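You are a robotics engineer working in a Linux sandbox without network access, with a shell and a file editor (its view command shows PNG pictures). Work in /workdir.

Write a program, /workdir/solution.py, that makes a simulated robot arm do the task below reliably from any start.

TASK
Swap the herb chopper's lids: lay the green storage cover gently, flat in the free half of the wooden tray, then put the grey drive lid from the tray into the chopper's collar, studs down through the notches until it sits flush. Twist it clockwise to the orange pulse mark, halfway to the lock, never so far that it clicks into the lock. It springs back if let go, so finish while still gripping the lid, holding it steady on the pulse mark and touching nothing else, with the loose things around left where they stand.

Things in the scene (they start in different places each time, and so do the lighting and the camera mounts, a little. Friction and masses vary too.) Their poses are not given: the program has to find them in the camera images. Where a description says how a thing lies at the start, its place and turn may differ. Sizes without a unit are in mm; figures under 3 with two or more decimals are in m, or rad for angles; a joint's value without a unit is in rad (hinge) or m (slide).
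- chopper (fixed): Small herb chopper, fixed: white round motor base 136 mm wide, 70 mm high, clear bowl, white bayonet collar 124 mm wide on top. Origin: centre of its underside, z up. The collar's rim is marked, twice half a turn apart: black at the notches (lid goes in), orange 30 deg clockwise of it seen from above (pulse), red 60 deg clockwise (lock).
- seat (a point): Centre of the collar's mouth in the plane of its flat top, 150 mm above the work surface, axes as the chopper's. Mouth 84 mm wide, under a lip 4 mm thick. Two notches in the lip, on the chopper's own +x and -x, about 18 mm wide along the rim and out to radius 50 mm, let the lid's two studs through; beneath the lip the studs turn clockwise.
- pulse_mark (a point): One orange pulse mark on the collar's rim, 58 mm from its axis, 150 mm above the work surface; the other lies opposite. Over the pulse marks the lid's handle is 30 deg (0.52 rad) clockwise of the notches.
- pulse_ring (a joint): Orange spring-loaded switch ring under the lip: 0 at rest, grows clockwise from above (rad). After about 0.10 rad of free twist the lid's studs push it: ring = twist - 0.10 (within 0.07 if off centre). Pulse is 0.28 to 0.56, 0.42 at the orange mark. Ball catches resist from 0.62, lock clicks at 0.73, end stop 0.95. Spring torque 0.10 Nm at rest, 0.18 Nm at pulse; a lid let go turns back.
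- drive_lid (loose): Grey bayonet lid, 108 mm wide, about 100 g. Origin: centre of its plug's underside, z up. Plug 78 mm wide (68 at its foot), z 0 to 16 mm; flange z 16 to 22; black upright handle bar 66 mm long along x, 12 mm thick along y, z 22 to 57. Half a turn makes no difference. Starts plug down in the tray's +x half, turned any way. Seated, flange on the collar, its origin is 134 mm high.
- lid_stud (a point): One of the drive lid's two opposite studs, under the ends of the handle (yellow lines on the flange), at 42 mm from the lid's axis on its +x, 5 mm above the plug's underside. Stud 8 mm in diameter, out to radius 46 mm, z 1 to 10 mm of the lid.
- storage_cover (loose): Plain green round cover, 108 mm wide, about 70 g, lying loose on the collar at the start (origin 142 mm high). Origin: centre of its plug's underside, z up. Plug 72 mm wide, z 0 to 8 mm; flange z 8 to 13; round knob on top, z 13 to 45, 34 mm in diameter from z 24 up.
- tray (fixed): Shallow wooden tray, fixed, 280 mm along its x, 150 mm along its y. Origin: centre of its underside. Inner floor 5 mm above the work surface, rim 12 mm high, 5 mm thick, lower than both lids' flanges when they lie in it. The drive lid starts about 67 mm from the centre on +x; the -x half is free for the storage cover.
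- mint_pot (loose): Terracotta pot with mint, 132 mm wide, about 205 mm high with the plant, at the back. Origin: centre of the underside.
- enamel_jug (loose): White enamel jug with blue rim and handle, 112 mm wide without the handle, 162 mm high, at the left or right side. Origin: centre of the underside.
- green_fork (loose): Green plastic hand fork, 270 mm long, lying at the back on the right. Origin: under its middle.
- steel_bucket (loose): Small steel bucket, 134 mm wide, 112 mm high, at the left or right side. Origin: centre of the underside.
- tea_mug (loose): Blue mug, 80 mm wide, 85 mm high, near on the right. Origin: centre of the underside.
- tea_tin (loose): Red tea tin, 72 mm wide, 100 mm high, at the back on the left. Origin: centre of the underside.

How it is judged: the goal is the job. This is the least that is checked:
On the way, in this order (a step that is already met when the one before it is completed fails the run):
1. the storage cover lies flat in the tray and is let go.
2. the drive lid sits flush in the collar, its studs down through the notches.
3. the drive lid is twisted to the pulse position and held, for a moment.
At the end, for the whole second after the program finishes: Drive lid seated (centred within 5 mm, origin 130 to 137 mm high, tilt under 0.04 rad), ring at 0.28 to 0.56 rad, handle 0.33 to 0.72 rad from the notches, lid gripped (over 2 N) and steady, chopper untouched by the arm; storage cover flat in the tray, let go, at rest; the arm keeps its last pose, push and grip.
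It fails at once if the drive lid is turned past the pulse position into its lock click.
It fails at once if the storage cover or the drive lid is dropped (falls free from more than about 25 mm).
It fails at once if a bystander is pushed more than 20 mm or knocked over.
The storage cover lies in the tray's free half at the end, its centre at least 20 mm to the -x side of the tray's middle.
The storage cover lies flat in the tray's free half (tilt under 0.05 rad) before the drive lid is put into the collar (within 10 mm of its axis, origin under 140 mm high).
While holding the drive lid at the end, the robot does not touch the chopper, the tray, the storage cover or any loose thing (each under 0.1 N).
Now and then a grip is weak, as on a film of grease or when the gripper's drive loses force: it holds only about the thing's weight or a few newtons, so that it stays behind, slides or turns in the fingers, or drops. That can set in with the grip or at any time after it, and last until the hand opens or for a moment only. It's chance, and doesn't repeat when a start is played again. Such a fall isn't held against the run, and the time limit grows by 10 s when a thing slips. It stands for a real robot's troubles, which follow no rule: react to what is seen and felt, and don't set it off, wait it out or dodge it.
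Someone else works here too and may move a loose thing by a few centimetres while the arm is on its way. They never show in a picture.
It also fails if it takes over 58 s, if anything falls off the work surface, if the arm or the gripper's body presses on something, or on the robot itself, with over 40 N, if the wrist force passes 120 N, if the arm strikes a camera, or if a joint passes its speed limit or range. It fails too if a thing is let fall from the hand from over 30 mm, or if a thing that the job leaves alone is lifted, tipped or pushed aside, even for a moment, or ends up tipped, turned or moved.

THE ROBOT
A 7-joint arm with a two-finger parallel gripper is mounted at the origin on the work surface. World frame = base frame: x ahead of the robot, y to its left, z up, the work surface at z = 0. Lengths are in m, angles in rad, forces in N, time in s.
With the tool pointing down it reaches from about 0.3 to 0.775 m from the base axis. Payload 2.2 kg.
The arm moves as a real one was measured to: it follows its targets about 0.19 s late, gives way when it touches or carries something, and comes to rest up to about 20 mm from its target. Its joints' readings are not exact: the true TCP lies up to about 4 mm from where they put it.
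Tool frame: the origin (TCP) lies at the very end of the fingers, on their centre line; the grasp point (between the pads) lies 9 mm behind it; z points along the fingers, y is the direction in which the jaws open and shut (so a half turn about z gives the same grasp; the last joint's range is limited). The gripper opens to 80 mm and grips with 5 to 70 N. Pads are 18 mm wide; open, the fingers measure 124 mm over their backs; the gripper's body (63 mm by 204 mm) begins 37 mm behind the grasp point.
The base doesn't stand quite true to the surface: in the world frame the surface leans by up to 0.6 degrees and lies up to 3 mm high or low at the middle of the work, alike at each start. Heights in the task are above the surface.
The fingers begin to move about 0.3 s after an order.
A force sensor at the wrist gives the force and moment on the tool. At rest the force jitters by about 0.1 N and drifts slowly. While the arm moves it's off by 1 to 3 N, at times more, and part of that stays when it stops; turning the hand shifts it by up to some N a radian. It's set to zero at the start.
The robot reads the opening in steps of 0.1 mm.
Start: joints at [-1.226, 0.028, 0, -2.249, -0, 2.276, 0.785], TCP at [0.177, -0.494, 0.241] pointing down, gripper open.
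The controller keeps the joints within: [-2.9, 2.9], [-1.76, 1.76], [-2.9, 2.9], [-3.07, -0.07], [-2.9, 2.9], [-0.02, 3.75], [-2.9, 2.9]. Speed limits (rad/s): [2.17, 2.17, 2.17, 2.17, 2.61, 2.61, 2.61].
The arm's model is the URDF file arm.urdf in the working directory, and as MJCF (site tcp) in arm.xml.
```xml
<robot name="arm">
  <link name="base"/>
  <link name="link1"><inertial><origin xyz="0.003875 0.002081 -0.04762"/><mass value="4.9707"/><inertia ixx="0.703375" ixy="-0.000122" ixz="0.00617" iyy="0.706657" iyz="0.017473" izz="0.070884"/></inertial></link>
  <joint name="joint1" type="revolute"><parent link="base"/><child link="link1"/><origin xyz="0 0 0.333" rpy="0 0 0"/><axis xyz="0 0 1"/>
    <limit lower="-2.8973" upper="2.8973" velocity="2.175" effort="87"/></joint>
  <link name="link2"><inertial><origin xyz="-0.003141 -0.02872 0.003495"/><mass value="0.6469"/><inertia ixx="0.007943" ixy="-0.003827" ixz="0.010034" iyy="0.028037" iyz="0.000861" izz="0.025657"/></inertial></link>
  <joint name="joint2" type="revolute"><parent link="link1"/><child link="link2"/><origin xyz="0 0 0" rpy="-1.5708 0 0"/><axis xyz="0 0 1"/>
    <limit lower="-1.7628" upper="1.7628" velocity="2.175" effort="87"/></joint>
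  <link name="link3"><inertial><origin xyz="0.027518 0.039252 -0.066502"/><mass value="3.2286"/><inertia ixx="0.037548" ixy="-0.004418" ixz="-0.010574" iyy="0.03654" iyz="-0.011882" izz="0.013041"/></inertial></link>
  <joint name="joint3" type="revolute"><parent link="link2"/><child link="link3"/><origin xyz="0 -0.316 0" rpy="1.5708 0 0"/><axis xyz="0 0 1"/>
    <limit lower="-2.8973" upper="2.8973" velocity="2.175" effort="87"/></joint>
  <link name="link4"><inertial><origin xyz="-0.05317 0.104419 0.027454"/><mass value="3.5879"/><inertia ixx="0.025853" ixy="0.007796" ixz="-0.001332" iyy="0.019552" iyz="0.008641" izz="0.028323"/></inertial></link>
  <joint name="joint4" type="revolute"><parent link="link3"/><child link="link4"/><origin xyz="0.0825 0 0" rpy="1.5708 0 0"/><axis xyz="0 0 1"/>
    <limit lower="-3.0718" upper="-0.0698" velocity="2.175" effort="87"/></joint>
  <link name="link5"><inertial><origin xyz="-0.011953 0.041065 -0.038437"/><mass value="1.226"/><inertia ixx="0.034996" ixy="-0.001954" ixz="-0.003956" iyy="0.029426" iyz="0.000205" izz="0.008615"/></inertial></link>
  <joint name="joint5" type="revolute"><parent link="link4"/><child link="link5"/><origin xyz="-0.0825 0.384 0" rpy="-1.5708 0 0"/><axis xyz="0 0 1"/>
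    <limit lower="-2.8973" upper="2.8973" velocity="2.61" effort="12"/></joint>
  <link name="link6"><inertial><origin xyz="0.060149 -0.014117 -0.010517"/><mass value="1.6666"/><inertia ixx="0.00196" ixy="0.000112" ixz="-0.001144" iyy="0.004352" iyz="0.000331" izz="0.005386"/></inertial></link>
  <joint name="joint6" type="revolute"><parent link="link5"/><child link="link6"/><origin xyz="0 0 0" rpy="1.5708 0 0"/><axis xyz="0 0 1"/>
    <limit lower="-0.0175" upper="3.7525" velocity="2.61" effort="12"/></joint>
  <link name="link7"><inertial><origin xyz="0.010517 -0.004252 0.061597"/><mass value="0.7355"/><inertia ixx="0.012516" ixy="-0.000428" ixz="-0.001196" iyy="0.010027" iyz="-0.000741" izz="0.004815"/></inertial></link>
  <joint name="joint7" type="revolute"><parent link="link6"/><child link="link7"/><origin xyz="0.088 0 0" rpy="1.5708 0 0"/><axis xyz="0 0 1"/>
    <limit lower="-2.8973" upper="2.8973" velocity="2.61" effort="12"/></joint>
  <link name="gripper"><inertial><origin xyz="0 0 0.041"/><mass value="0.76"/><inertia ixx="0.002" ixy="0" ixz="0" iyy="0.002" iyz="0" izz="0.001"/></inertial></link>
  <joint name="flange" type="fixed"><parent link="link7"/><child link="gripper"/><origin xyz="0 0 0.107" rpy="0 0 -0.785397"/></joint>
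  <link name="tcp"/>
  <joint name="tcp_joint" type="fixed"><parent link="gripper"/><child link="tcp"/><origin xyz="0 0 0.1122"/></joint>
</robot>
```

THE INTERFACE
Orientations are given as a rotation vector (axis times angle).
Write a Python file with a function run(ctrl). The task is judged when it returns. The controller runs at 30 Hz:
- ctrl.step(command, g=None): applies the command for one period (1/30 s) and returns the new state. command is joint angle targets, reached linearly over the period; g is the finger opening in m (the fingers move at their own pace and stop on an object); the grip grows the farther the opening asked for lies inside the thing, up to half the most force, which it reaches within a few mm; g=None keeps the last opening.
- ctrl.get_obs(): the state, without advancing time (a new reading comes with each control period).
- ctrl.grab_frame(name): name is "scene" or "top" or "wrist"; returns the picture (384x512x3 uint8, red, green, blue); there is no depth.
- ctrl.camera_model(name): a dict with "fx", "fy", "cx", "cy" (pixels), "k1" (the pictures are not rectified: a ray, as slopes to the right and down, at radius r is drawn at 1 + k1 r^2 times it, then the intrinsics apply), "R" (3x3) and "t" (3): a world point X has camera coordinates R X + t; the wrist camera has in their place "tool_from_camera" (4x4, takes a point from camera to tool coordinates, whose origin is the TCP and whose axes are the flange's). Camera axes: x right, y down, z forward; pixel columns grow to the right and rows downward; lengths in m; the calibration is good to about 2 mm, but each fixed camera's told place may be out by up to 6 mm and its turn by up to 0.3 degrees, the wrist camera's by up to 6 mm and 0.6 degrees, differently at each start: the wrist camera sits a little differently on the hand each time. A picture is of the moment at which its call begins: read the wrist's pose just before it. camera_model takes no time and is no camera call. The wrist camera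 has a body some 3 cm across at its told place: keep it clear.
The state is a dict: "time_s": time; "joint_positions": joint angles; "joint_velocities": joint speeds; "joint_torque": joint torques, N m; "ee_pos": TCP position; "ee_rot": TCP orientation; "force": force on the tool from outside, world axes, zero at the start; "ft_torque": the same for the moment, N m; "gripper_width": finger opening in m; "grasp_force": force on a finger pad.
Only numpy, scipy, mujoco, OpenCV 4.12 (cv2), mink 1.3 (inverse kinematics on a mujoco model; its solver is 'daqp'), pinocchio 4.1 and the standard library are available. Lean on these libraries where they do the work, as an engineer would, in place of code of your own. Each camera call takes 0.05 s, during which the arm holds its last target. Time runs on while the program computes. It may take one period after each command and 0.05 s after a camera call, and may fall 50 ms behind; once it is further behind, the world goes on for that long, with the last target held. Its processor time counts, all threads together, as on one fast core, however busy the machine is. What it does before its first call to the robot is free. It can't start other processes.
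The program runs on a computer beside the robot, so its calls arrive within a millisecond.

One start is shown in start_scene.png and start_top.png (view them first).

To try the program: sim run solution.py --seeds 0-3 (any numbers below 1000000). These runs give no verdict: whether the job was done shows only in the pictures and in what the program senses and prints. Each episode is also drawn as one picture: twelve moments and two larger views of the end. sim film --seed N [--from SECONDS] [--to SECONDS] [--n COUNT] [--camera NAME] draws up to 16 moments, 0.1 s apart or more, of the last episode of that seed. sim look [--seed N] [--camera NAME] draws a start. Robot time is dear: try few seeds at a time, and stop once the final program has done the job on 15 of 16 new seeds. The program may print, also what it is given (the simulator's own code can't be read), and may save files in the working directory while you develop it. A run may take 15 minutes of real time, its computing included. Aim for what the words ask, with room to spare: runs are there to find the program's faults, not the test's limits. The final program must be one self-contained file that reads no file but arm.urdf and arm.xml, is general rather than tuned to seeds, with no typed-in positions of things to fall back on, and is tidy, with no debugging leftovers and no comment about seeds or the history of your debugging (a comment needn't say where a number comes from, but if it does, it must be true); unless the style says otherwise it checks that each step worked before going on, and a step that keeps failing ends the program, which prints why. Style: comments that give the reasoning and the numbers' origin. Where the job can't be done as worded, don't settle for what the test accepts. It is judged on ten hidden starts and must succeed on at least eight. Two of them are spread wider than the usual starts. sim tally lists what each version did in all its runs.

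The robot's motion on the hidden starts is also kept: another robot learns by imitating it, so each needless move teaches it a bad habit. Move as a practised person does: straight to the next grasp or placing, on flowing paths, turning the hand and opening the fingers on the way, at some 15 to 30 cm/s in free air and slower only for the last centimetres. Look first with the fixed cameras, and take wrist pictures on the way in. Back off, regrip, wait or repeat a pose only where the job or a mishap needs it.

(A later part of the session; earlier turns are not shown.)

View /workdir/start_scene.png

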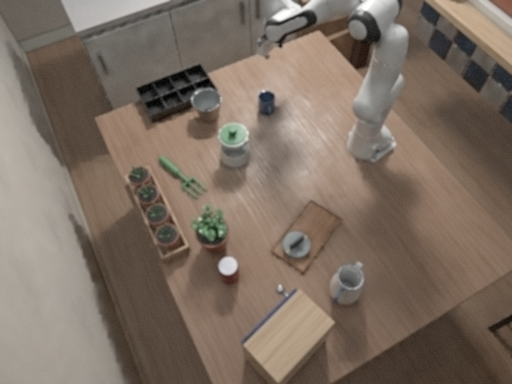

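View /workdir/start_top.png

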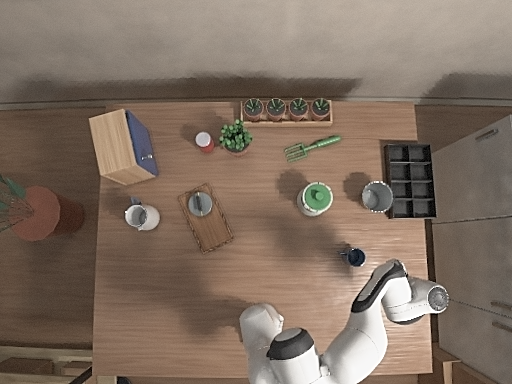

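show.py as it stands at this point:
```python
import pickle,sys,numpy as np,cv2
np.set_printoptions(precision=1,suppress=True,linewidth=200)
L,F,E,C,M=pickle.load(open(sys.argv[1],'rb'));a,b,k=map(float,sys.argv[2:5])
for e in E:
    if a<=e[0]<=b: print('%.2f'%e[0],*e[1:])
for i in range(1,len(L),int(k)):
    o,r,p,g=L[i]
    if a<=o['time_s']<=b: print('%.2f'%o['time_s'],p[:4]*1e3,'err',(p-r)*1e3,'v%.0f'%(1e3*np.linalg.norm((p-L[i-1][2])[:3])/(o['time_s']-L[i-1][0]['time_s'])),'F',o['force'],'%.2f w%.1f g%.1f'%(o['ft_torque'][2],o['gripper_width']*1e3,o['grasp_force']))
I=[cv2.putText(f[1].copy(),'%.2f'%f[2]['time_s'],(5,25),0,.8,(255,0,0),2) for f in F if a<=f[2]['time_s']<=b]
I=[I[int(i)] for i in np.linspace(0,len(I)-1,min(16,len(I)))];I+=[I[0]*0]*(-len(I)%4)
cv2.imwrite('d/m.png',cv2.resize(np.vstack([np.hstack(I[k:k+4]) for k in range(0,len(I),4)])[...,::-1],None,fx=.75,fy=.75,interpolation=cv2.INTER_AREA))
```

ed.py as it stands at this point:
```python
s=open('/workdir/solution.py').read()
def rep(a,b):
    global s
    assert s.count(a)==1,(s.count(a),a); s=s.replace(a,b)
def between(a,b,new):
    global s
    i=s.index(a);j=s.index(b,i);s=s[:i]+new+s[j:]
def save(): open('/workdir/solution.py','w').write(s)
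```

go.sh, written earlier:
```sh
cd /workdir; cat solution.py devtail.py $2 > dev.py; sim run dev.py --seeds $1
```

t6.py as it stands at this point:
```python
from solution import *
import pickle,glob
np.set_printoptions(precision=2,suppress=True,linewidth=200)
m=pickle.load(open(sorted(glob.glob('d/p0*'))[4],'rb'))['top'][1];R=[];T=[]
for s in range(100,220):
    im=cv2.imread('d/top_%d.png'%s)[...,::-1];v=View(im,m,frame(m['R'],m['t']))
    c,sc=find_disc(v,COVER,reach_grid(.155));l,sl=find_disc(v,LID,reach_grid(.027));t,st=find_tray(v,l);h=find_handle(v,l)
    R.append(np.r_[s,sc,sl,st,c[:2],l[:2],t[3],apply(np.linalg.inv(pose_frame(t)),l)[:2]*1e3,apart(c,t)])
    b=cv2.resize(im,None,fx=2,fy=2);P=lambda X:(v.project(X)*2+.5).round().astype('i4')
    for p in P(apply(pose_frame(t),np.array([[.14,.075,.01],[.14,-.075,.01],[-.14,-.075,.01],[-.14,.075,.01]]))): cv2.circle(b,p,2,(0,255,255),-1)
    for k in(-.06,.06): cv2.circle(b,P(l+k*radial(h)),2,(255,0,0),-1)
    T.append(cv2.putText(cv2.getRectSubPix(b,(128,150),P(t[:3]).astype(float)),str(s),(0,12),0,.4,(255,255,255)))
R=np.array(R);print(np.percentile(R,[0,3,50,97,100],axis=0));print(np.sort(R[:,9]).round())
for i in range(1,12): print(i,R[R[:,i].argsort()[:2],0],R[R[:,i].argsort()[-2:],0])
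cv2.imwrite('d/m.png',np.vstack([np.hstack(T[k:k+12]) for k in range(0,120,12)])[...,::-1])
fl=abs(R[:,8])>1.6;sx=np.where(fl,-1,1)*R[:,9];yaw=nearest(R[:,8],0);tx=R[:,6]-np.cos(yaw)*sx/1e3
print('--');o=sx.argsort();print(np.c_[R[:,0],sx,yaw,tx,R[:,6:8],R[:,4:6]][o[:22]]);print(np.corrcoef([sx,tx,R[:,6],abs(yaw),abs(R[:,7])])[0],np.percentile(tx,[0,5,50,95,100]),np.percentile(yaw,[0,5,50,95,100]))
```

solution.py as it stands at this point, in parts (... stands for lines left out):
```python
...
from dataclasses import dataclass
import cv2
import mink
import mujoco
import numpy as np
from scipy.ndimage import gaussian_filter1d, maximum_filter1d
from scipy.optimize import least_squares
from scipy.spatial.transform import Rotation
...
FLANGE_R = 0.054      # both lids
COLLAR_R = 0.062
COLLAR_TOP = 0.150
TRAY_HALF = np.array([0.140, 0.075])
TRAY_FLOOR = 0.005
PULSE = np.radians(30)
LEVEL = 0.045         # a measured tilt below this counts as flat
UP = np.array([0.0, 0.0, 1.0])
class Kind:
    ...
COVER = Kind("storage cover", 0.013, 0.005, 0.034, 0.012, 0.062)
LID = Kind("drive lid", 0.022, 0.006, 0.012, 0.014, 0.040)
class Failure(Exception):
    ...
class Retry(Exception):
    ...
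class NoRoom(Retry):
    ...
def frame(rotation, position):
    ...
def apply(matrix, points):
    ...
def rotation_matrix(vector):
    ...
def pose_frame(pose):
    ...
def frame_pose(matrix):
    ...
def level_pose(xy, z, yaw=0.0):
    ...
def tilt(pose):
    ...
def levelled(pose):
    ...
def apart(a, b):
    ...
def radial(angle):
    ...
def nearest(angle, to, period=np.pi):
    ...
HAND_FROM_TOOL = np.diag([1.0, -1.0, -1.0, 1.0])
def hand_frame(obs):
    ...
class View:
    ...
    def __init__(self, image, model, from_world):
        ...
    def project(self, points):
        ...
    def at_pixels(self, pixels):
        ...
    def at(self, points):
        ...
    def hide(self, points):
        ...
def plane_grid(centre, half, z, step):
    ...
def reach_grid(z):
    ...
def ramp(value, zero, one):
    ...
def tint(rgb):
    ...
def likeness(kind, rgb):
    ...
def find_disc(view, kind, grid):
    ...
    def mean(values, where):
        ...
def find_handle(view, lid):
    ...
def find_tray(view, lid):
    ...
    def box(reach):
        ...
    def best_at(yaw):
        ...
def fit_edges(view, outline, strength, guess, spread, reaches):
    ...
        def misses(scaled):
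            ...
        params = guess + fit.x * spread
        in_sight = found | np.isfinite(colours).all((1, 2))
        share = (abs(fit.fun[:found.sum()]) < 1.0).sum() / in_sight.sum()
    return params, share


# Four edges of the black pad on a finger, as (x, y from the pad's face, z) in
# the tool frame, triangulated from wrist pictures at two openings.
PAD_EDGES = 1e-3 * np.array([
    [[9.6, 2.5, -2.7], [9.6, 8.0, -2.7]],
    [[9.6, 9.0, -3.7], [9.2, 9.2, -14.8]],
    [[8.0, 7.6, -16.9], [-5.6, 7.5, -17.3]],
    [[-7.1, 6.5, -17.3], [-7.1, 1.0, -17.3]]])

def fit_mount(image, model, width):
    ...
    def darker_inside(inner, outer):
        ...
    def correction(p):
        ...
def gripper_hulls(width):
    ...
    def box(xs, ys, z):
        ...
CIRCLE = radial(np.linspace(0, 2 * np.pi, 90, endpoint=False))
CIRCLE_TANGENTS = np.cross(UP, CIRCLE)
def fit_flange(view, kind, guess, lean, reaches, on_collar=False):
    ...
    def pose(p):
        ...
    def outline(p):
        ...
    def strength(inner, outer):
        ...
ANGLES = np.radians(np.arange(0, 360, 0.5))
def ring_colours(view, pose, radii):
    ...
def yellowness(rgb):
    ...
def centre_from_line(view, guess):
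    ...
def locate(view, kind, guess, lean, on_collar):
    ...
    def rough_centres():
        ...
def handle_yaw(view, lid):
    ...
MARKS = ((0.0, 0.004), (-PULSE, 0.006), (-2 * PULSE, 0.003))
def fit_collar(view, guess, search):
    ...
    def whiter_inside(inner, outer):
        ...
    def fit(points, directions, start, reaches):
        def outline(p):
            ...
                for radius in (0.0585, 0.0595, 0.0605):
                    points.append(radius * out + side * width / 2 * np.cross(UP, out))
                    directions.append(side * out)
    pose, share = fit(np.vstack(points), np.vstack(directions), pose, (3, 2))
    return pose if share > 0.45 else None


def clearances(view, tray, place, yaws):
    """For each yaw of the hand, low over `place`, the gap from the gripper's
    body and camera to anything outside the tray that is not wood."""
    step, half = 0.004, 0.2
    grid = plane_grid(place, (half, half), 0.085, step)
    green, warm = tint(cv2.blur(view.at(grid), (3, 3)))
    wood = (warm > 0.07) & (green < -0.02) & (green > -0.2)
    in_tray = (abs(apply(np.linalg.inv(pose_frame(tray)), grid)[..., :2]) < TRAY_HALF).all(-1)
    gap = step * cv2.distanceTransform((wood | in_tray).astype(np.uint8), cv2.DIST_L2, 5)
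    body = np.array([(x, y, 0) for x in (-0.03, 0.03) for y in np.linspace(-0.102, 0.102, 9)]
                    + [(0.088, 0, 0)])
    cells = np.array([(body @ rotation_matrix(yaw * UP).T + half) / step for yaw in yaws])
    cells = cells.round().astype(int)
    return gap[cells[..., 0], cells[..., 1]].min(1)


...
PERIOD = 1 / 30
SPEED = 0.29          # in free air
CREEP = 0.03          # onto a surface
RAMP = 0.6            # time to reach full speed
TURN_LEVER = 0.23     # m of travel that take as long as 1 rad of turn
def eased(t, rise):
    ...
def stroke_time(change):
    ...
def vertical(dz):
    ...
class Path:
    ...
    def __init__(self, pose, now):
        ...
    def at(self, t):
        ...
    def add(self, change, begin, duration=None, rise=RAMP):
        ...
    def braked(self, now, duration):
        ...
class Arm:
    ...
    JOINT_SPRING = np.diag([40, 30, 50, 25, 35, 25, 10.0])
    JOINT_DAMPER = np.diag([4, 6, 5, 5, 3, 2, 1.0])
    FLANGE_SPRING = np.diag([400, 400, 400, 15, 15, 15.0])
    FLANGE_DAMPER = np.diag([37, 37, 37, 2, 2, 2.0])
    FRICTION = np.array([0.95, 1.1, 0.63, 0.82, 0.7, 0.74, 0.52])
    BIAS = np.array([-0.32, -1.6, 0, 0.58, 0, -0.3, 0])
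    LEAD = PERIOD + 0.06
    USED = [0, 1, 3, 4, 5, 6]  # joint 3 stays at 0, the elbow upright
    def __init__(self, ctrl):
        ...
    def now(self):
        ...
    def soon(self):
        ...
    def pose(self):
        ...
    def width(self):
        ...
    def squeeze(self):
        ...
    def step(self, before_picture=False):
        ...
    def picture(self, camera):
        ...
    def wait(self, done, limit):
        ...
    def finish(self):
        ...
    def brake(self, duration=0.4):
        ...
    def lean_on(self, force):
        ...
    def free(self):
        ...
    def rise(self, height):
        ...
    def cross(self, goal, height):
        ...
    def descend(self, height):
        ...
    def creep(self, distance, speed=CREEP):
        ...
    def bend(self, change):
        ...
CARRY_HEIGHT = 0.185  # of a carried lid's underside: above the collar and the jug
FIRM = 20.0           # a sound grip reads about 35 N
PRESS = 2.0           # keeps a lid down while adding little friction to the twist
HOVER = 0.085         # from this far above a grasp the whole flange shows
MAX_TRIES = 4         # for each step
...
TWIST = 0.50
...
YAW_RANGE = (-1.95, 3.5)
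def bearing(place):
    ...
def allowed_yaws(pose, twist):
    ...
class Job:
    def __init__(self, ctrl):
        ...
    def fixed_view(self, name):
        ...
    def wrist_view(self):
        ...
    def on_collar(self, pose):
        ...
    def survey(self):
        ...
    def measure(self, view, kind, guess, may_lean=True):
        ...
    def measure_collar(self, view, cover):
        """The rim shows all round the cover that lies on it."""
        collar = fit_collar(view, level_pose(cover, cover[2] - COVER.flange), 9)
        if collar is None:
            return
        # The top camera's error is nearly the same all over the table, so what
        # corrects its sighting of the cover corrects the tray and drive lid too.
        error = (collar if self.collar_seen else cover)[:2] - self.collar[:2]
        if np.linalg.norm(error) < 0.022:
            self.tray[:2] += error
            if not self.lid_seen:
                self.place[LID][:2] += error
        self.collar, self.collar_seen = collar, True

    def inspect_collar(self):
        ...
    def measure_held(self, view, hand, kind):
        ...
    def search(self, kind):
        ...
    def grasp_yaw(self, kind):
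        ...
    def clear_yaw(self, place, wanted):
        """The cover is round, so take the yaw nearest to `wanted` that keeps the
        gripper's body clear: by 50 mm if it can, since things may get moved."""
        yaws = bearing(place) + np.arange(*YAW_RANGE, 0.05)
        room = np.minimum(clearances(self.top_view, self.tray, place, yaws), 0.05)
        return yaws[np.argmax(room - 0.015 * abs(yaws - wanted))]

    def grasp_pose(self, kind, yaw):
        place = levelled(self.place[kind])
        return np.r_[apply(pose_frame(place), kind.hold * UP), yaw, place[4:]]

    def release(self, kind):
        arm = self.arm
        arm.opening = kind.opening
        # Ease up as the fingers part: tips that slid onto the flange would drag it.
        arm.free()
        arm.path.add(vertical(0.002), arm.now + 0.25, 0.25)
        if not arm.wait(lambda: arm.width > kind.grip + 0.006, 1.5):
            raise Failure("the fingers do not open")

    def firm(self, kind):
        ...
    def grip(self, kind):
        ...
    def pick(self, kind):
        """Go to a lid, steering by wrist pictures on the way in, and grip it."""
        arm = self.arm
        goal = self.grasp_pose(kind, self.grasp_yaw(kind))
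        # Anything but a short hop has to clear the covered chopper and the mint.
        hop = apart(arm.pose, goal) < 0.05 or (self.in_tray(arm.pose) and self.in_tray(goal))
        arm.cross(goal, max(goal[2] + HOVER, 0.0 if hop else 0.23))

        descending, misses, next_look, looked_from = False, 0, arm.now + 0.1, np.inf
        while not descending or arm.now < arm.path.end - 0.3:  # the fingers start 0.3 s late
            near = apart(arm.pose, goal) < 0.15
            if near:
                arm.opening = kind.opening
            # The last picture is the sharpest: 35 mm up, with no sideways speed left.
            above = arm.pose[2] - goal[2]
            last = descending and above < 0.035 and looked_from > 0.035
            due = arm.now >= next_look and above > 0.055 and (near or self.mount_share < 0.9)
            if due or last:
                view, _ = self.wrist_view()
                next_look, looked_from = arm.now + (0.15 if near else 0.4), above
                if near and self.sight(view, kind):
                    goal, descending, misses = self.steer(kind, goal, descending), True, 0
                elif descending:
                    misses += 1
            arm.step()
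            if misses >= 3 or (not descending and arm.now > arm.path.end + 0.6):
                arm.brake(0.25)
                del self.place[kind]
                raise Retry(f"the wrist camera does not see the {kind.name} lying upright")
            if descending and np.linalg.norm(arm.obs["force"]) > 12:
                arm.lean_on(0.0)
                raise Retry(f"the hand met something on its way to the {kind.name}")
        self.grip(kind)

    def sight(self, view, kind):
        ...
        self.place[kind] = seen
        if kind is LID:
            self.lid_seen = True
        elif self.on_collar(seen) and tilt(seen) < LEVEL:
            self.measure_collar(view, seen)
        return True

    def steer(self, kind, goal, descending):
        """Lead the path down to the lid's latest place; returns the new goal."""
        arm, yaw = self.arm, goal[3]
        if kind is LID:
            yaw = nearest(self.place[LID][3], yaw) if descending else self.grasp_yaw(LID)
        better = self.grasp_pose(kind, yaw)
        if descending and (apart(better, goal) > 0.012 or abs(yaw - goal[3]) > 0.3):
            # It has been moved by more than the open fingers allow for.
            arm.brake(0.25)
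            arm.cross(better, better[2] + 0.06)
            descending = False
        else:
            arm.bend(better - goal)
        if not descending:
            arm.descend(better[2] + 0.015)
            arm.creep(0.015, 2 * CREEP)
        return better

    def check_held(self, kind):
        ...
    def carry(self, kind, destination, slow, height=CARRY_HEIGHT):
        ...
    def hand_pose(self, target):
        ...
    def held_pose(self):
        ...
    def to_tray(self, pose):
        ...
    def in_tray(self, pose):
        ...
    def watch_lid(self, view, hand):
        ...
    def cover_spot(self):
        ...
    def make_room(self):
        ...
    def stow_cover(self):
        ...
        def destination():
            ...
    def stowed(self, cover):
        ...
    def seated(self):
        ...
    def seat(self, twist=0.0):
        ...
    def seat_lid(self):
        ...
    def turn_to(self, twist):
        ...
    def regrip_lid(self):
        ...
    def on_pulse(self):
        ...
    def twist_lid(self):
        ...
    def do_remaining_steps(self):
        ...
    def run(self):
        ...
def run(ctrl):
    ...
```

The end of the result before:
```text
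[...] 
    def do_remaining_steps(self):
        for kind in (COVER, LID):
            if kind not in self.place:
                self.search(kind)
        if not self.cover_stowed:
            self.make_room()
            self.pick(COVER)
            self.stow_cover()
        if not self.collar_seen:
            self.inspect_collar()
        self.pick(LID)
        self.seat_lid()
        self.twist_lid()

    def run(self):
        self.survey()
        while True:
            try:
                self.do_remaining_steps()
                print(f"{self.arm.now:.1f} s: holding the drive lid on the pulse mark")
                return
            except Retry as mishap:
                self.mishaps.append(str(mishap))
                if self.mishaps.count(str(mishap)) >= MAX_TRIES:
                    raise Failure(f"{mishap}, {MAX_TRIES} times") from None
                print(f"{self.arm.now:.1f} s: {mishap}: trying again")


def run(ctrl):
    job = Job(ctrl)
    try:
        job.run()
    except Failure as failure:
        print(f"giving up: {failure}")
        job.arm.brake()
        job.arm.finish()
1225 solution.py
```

```bash
cd /workdir; cat > t13.py <<'E'
from solution import *
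import pickle,glob
m=pickle.load(open(sorted(glob.glob('d/p0*'))[4],'rb'))['top'][1];R=[]
for s in range(100,220):
    im=cv2.imread('d/top_%d.png'%s)[...,::-1];v=View(im,m,frame(m['R'],m['t']))
    l,sl=find_disc(v,LID,reach_grid(.027));t,st=find_tray(v,l);h=find_handle(v,l)
    c=clearances(v,t,l,[h,h+np.pi]);cc=clearances(v,t,apply(pose_frame(t),np.array([-.075,0,0])),np.arange(0,6.28,.1))
    b=cv2.resize(im,None,fx=3,fy=3);P=lambda X:(v.project(X)*3+1).round().astype('i4')
    cv2.polylines(b,[P(apply(pose_frame(level_pose(l,.087,h)),np.array([[.031,.102,0],[-.031,.102,0],[-.031,-.102,0],[.031,-.102,0]])))],1,(0,255,255))
    R.append((c.max(),s,c.min(),cc.max(),cv2.putText(cv2.getRectSubPix(b,(300,300),P(l).astype(float)),str(s),(0,15),0,.6,(255,255,255))))
R.sort(key=lambda r:r[0]);print([(r[1],round(float(r[0]),3),round(float(r[2]),3)) for r in R[:10]],sorted((round(float(r[3]),3),r[1]) for r in R)[:8],sorted((round(float(r[2]),3),r[1]) for r in R)[:8])
T=[r[4] for r in R];cv2.imwrite('d/m.png',np.vstack([np.hstack(T[:5]),np.hstack(T[5:10])])[...,::-1])
E
python t13.py
```

View /workdir/d/m.png

```text
[(110, 0.0, 0.0), (167, 0.0, 0.0), (183, 0.0, 0.0), (118, 0.008, 0.008), (219, 0.008, 0.008), (175, 0.009, 0.009), (128, 0.011, 0.011), (158, 0.012, 0.012), (210, 0.012, 0.012), (101, 0.013, 0.013)] [(0.041, 156), (0.05, 128), (0.058, 210), (0.058, 219), (0.076, 151), (0.078, 180), (0.08, 129), (0.081, 164)] [(0.0, 110), (0.0, 167), (0.0, 183), (0.008, 118), (0.008, 219), (0.009, 175), (0.011, 128), (0.012, 158)]
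```

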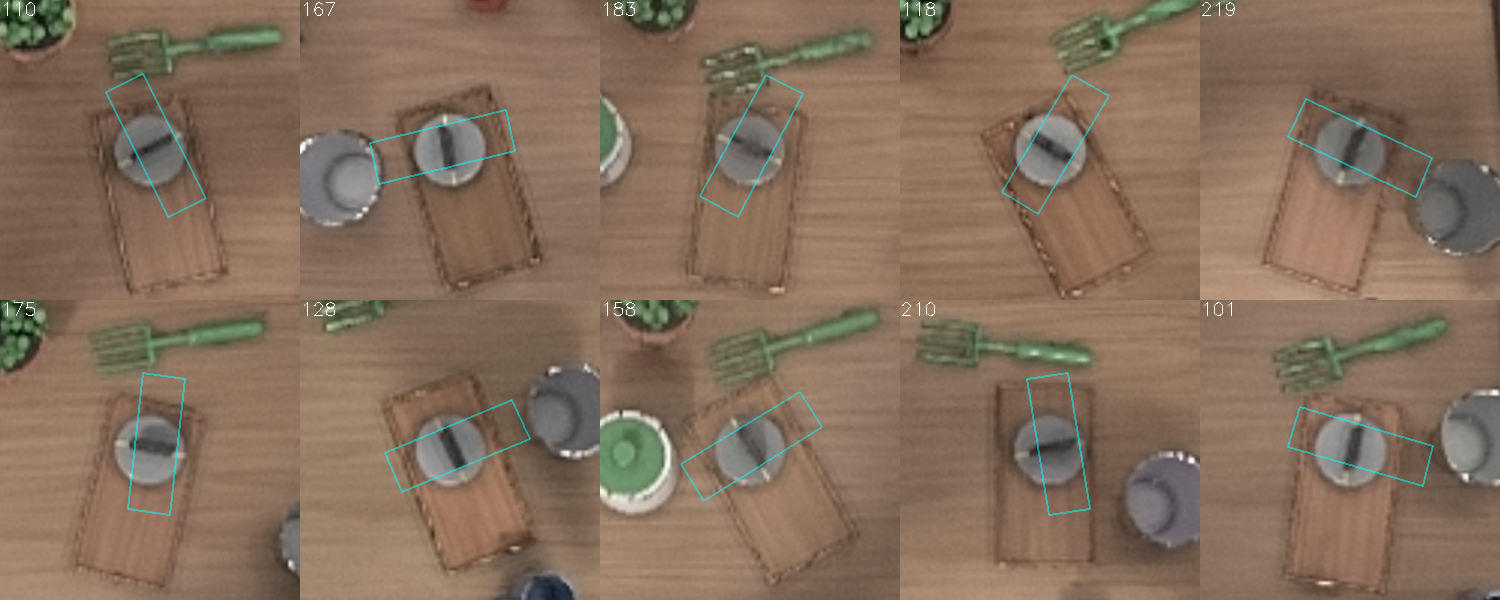

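```bash
cd /workdir; cat >> devtail.py <<'E'
_pk=Job.pick
def _pick(s,k):
    n=len(_L)
    try: _pk(s,k)
    finally: _ev(s,'*pickF',round(max(np.linalg.norm(l[0]['force']) for l in _L[n:][-35:]),1))
Job.pick=_pick
E
for s in 167 219 158; do sh go.sh $s | grep -v '^[0-9] run\|printed\|grip \['| cut -c1-160; done
```

```text
seed 167: ran (20.14 s, 0.26 s of it while the program computed)
  peaks (forces smoothed over 0.04 s; joint_speed as a share of its limit): {'wrist_N': 9.56, 'joint_speed': 0.4}
    10.5 s: the drive lid slipped out of the fingers: trying again
    18.8 s: holding the drive lid on the pulse mark
    d/r_218684381.pkl mount [-1.6  1.9  5.9] 1.0
    3.4 *pickF 2.2
    7.0 *down [375.3 253.2  11.2 191.7   1.7  -2.4] held [ -0.6   0.1 -10.5   0.   -0.   -0. ]
    8.0 *stowed [19.  -5.9 -1.5] [-70.5   0.4]
    9.9 *pickF 2.8
    11.1 *search [501.  297.4  27.  104.7   0.    0. ]
    13.0 *pickF 2.2
    16.9 *down [ 0.7 -0.8 -1.4  1.2 -0.9 -3. ] held [ -1.3   0.4 -13.6   0.   -0.   -0. ]
    18.8 *end [   1.8   -0.9   -1.1 -504.2   -1.4   -4.7] F [ 1.1 -2.7  1.6] T [-725.  -187.   208.9] 35.1 11.8
seed 167 drawn, picture: /workdir/pics/film_49_167.png
seed 219: ran (18.05 s, 0.22 s of it while the program computed)
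  peaks (forces smoothed over 0.04 s; joint_speed as a share of its limit): {'wrist_N': 6.51, 'joint_speed': 0.4}
    16.8 s: holding the drive lid on the pulse mark
    d/r_218718429.pkl mount [-0.1 -0.3  3.6] 1.0
    4.3 *pickF 2.8
    7.9 *down [ 354.7 -289.7   18.9 -783.3   -2.5   -2.1] held [ -1.1   0.2 -11.1   0.   -0.   -0. ]
    8.8 *stowed [19.1 -9.9 10.6] [-69.4  -1.4]
    10.8 *pickF 3.1
    14.8 *down [ 0.4  1.  -2.5 -0.6  1.  -1.3] held [  0.4  -0.  -14.1   0.   -0.   -0. ]
    16.8 *end [   0.8    0.1   -1.6 -502.7    0.8   -1.4] F [-0.3  1.5  2.4] T [307.5 321.2 241.2] 35.0 11.8
seed 219 drawn, picture: /workdir/pics/film_50_219.png
seed 158: ran (16.24 s, 0.23 s of it while the program computed)
  peaks (forces smoothed over 0.04 s; joint_speed as a share of its limit): {'wrist_N': 7.6, 'joint_speed': 0.54}
    14.9 s: holding the drive lid on the pulse mark
    d/r_218760276.pkl mount [ 2.7 -2.1  2.3] 0.97
    4.3 *pickF 2.4
    7.2 *down [ 447.6 -103.7   17.4  576.8   -0.8   -1.1] held [ -0.8   0.  -10.4   0.   -0.   -0. ]
    8.2 *stowed [18.5 -9.   3.8] [-76.8  -1.6]
    10.0 *pickF 2.0
    13.0 *down [ 0.2  1.3 -1.4 -2.   1.1 -1.6] held [ -0.2  -0.1 -14.3   0.   -0.   -0. ]
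    14.9 *end [   0.9    0.8   -0.9 -502.8    1.4   -3.3] F [ 1.4 -0.4  3. ] T [-358.9 -272.2  241.1] 35.1 11.8
seed 158 drawn, picture: /workdir/pics/film_51_158.png
```

```bash
cd /workdir; python show.py d/r_218684381.pkl 8.9 10.6 2 | cut -c1-140; python - <<'E'
import pickle,cv2,numpy as np
F=pickle.load(open('d/r_218684381.pkl','rb'))[1];a=F[0][1][...,::-1];b=cv2.resize(cv2.imread('pics/film_49_167.png')[675:,600:],(512,384),interpolation=cv2.INTER_AREA)
z=lambda i:cv2.resize(i[150:270,110:230],None,fx=4,fy=4,interpolation=cv2.INTER_CUBIC)
cv2.imwrite('d/m.png',np.hstack([z(a),z(b),z(cv2.absdiff(a,b))*2]))
E
```

View /workdir/d/m.png

```text
8.96 meas drive lid [499.4 297.8  25.4 148.4  -0.    0. ]
9.14 meas drive lid [498.6 298.   25.8 148.4  -0.   -0. ]
9.88 *grip [ 0.4 -0.8 13.4] 11.8 35.0 in tray [61.1  7.7]
9.88 *pickF 2.8
10.46 held [  0.   0. -14.   0.   0.   0.] None
8.99 [500.8 295.6  82.  133. ] err [ 0.7 -0.8  1.3 -2.8 -2.6  4.5] v194 F [ 1.2  0.5 -0. ] 0.00 w40.0 g0.0
9.06 [502.1 296.4  70.8 135.9] err [ 1.1 -0.6  0.7 -3.4 -2.1  3.8] v161 F [ 1.2  0.1 -0.2] 0.00 w40.0 g0.0
9.18 [502.4 296.3  57.1 138.5] err [ 1.9 -1.   0.3 -4.  -0.6  0.8] v108 F [1.1 0.2 1.2] -0.01 w40.0 g0.0
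9.24 [501.6 296.2  51.  143.1] err [ 1.8 -1.4  0.3 -3.1 -0.5  0.7] v91 F [ 0.5 -1.7 -0.1] -0.01 w40.0 g0.0
9.31 [500.9 296.   46.  145.3] err [ 1.5 -1.8 -0.  -2.9 -0.8  1.2] v70 F [ 0.8 -0.6 -0.2] -0.02 w40.0 g0.0
9.38 [500.2 295.8  42.2 145.7] err [ 1.2 -2.1 -0.2 -2.7 -1.1  1.5] v55 F [-0.1 -1.2 -0.2] -0.03 w40.0 g0.0
9.44 [499.8 296.   39.8 146.3] err [ 1.1 -2.  -0.4 -2.  -0.9  1.3] v31 F [ 0.3 -1.3 -0.1] -0.02 w40.0 g0.0
9.51 [499.5 296.4  39.1 147.2] err [ 0.9 -1.7 -0.6 -1.1 -0.8  1.1] v9 F [-0.1 -1.2 -0.4] -0.02 w40.0 g0.0
9.57 [499.2 296.8  39.1 148. ] err [ 0.7 -1.3 -0.6 -0.3 -0.9  1.2] v7 F [ 0.1 -1.1 -0. ] -0.02 w38.9 g0.0
9.64 [499.  297.1  39.1 148.6] err [ 0.5 -0.9 -0.6  0.3 -0.9  1.2] v5 F [ 0.6 -0.9  0.2] -0.01 w33.8 g0.0
9.71 [498.9 297.2  39.1 148.9] err [ 0.4 -0.8 -0.6  0.6 -0.8  1.2] v2 F [ 0.2 -0.9  0.1] -0.02 w27.6 g0.0
9.78 [498.9 297.3  39.1 148.9] err [ 0.4 -0.8 -0.7  0.6 -0.9  1.2] v1 F [ 0.3 -1.   0.3] -0.01 w21.0 g0.0
9.84 [498.9 297.3  39.1 148.9] err [ 0.4 -0.8 -0.6  0.6 -0.8  1.2] v0 F [ 0.4 -1.   0.1] -0.01 w14.4 g0.0
9.91 [498.9 297.3  39.1 149. ] err [ 0.4 -0.8 -0.6  0.6 -0.8  1.1] v1 F [ 0.4 -1.1  0.3] -0.01 w11.8 g35.0
9.97 [498.9 297.3  39.1 149. ] err [ 0.4 -0.8 -0.6  0.6 -0.9  1.2] v0 F [ 0.2 -0.9  0.6] -0.00 w11.8 g35.0
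10.04 [499.  297.3  39.2 149. ] err [ 0.4 -0.7 -0.9  0.6 -0.8  1.1] v2 F [ 0.2 -1.  -1. ] -0.01 w11.8 g35.0
10.11 [499.2 297.4  39.8 149. ] err [ 0.6 -0.6 -1.9  0.6 -0.3  0.3] v14 F [ 0.3 -0.5 -1.5] -0.01 w12.0 g6.2
10.18 [499.7 297.8  42.4 148.9] err [ 1.2 -0.3 -3.2  0.6  0.4 -0.9] v50 F [ 0.3 -0.8 -1.6] -0.02 w12.0 g2.3
10.24 [500.4 298.1  48.1 149. ] err [ 1.8  0.1 -4.3  0.6  0.9 -1.8] v99 F [-0.1 -0.6 -2.3] -0.01 w12.0 g2.2
10.31 [500.9 298.5  57.5 149.1] err [ 2.3  0.5 -4.9  0.8  1.2 -2.3] v155 F [-0.3 -0.4 -2.2] -0.00 w12.0 g2.2
10.38 [501.1 299.1  70.8 149.8] err [ 2.5  1.1 -4.8  1.5  1.5 -2.7] v213 F [-1.  -0.4 -1.6] -0.01 w7.8 g0.0
10.54 [499.9 300.3 117.8 152.5] err [ 1.3  2.2 -1.2  4.1  0.9 -1.7] v293 F [0. 1. 1.] -0.00 w0.5 g0.0
```

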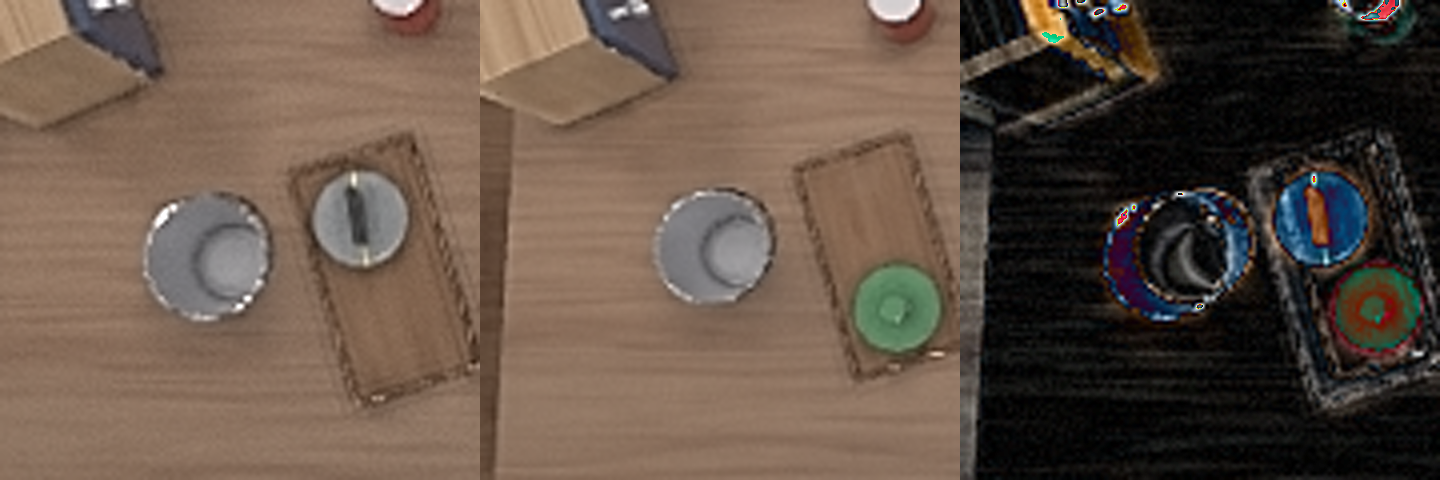

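```bash
cd /workdir; python - <<'E'
from ed import *
rep('''def clearances(view, tray, place, yaws):''','''def clearances(view, tray, place, yaws, over_green=False):''')
rep('''that is not wood."""''','''that is not wood.
    `over_green` lets it overhang green things too: the fork lies flat."""''')
rep('''    in_tray = (abs(apply(np.linalg.inv(pose_frame(tray)), grid)''','''    if over_green:
        wood |= (green >= -0.02) & (green + warm > 0.04)
    in_tray = (abs(apply(np.linalg.inv(pose_frame(tray)), grid)''')
rep('''            self.tray[:2] += error
''','''            self.top_view.from_world = self.top_view.from_world @ pose_frame(level_pose(-error, 0))
            self.tray[:2] += error
''')
between("    def grasp_pose(","    def release(",'''    def lid_lean(self, yaw):
        """The handle dictates the yaw. If an end of the gripper's body would then
        brush something, lean away: 0.15 rad lifts it 15 mm and draws it in by 10."""
        def gap(shift):
            place = self.place[LID][:3] + shift
            return clearances(self.top_view, self.tray, place, [yaw], over_green=True)[0]

        if self.on_collar(self.place[LID]) or gap(0.0) > 0.005:
            return np.zeros(2)
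        side = radial(yaw + np.pi / 2)
        return 0.15 * np.sign(gap(0.025 * side) - gap(-0.025 * side)) * np.cross(UP, side)[:2]

    def grasp_pose(self, kind, yaw, lean=0.0):
        place = levelled(self.place[kind])
        return np.r_[apply(pose_frame(place), kind.hold * UP), yaw, place[4:] + lean]

''')
rep("        goal = self.grasp_pose(kind, self.grasp_yaw(kind))\n","        yaw = self.grasp_yaw(kind)\n        lean = self.lid_lean(yaw) if kind is LID else 0.0\n        goal = self.grasp_pose(kind, yaw, lean)\n")
rep("self.steer(kind, goal, descending)","self.steer(kind, goal, lean, descending)")
rep("def steer(self, kind, goal, descending)","def steer(self, kind, goal, lean, descending)")
rep("better = self.grasp_pose(kind, yaw)","better = self.grasp_pose(kind, yaw, lean)")
rep("# the tool frame, triangulated from wrist pictures at two openings.","# the tool frame, triangulated from wrist pictures at two openings and set so\n# that the pad's middle is at the grasp point.")
save()
E
sh go.sh 167 | cut -c1-160;  python show.py $(ls -t d/r_*|head -1) 8.9 10.6 3 | cut -c1-140; sed -i 's/\[h,h+np.pi\])/[h,h+np.pi],True)/' t13.py; python t13.py
```

```text
seed 167: ran (21.07 s, 0.19 s of it while the program computed)
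  peaks (forces smoothed over 0.04 s; joint_speed as a share of its limit): {'wrist_N': 6.7, 'joint_speed': 0.37}
  printed:
    3.8 s: the storage cover slipped out of the fingers: trying again
    16.4 s: the drive lid is not held true: gripping again
    19.8 s: holding the drive lid on the pulse mark
    d/r_218918647.pkl mount [-1.6  1.9  5.9] 1.0
    3.4 *grip [ 1.   0.7 11.4] 33.2 34.7 in tray [-111.7 -389.4]
    3.4 *pickF 2.4
    4.5 *search [ 446.3 -132.8  160.     0.     0.     0. ]
    6.1 *grip [ 0.6 -0.8 11.7] 33.2 30.3 in tray [-113.3 -388.6]
    6.1 *pickF 3.0
    9.5 *down [374.7 253.2  17.6 191.8   1.8  -2.4] held [ -0.9  -0.  -10.9   0.   -0.   -0. ]
    10.5 *stowed [18.8 -8.2  1.6] [-69.4   0.7]
    12.4 *grip [ 0.5  0.1 13.9] 13.3 32.1 in tray [60.9  9.1]
    12.4 *pickF 5.8
    16.3 *down [ 0.6 -0.8 -2.8 -2.  -1.1 -1.8] held [-0.3  0.2 -9.6  0.  -0.  -0. ]
    17.9 *grip [-0.4 -0.  14.5] 11.8 35.0 in tray [-112.  -390.7]
    19.8 *end [   0.5   -0.5   -1.2 -500.2   -0.8   -1. ] F [ 1.8 -0.8  0.5] T [-266.8 -436.8  208.6] 35.0 11.8
seed 167 drawn, picture: /workdir/pics/film_52_167.png
1 run
9.54 *down [374.7 253.2  17.6 191.8   1.8  -2.4] held [ -0.9  -0.  -10.9   0.   -0.   -0. ]
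10.49 meas storage cover [375.9 253.5  18.8   0.   -8.2   1.6]
10.49 *stowed [18.8 -8.2  1.6] [-69.4   0.7]
8.91 [374.  253.5  47.7 193.9] err [-1.5  0.9 -2.3  1.  -0.3  0.8] v103 F [-0.3 -0.3 -1.8] 0.00 w33.0 g35.0
9.01 [374.9 253.8  41.  193.4] err [-0.5  1.2 -2.9  0.4 -0.4  0.9] v53 F [ 0.2 -0.4 -1.1] -0.00 w33.0 g35.0
9.11 [375.7 254.2  37.9 193. ] err [ 0.3  1.6 -2.4 -0.   0.1  0.2] v25 F [-0.2  0.  -0.6] 0.00 w33.0 g35.0
9.21 [375.6 254.   35.9 192.9] err [ 0.2  1.4 -1.4 -0.1  0.3 -0.1] v20 F [-0.2 -0.1 -0.5] -0.00 w33.0 g35.0
9.31 [375.3 253.7  33.8 192.7] err [-0.1  1.1 -0.5 -0.3  0.4 -0.2] v23 F [ 0.2  0.  -0.5] -0.00 w33.0 g35.0
9.41 [375.  253.4  31.4 192.5] err [-0.4  0.8  0.1 -0.5  0.5 -0.3] v26 F [-0.1  0.1 -0.5] -0.01 w33.0 g35.0
9.51 [374.9 253.1  28.6 192.1] err [-0.5  0.5  0.2 -0.8  0.4 -0.2] v30 F [-1.5 -3.2  7.5] -0.00 w33.0 g35.0
9.61 [376.2 253.7  28.4 191.5] err [ 0.7  0.3 -0.  -1.5  2.9 -4. ] v9 F [-0.9 -1.1  5.4] 0.03 w33.0 g35.0
9.71 [376.4 253.8  28.5 191.5] err [ 0.9  0.5  0.  -1.5  3.2 -4.5] v1 F [-0.7 -0.4  2.5] 0.00 w33.0 g35.0
9.81 [376.4 253.8  28.5 191.5] err [ 0.9  0.4  0.  -1.5  3.1 -4.3] v0 F [-0.2 -0.2  2.8] 0.02 w33.0 g35.0
9.91 [376.  253.5  28.9 191.5] err [ 0.5  0.2 -0.5 -1.5  1.5 -1.8] v10 F [ 0.1 -0.3 -0.2] -0.00 w36.4 g0.0
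10.01 [375.4 253.1  29.2 191.5] err [-0.1 -0.2 -1.2 -1.5 -0.8  1.6] v5 F [-0.2  0.1  0.2] 0.00 w45.5 g0.0
10.11 [375.4 253.1  29.3 191.4] err [-0.1 -0.3 -1.3 -1.6 -0.8  1.5] v3 F [-0.1  0.1 -0.2] -0.00 w55.4 g0.0
10.21 [376.  253.5  31.4 191.4] err [ 0.5  0.1 -1.6 -1.5 -0.2  0.6] v38 F [-0.5 -0.2 -1.4] 0.00 w61.1 g0.0
10.31 [376.9 254.1  39.4 191.4] err [ 1.4  0.8 -2.1 -1.5  0.4 -0.3] v104 F [-0.3 -0.  -1.6] -0.00 w61.9 g0.0
10.41 [377.4 254.5  54.2 191.5] err [ 1.9  1.1 -2.7 -1.5  0.9 -1. ] v170 F [-0.   0.1 -1.1] -0.01 w62.0 g0.0
10.56 [376.7 254.   85.8 191.5] err [ 1.1  0.6 -2.1 -1.5 -0.4  0.8] v227 F [-0.2 -0.5 -0.5] 0.00 w62.0 g0.0
[(167, 0.0, 0.0), (219, 0.008, 0.008), (128, 0.011, 0.011), (158, 0.012, 0.012), (101, 0.013, 0.013), (102, 0.014, 0.014), (153, 0.02, 0.02), (206, 0.022, 0.022), (208, 0.028, 0.028), (105, 0.029, 0.029)] [(0.041, 156), (0.05, 128), (0.058, 210), (0.058, 219), (0.076, 151), (0.078, 180), (0.08, 129), (0.081, 164)] [(0.0, 167), (0.008, 219), (0.011, 128), (0.012, 158), (0.013, 101), (0.014, 102), (0.02, 153), (0.022, 206)]
```

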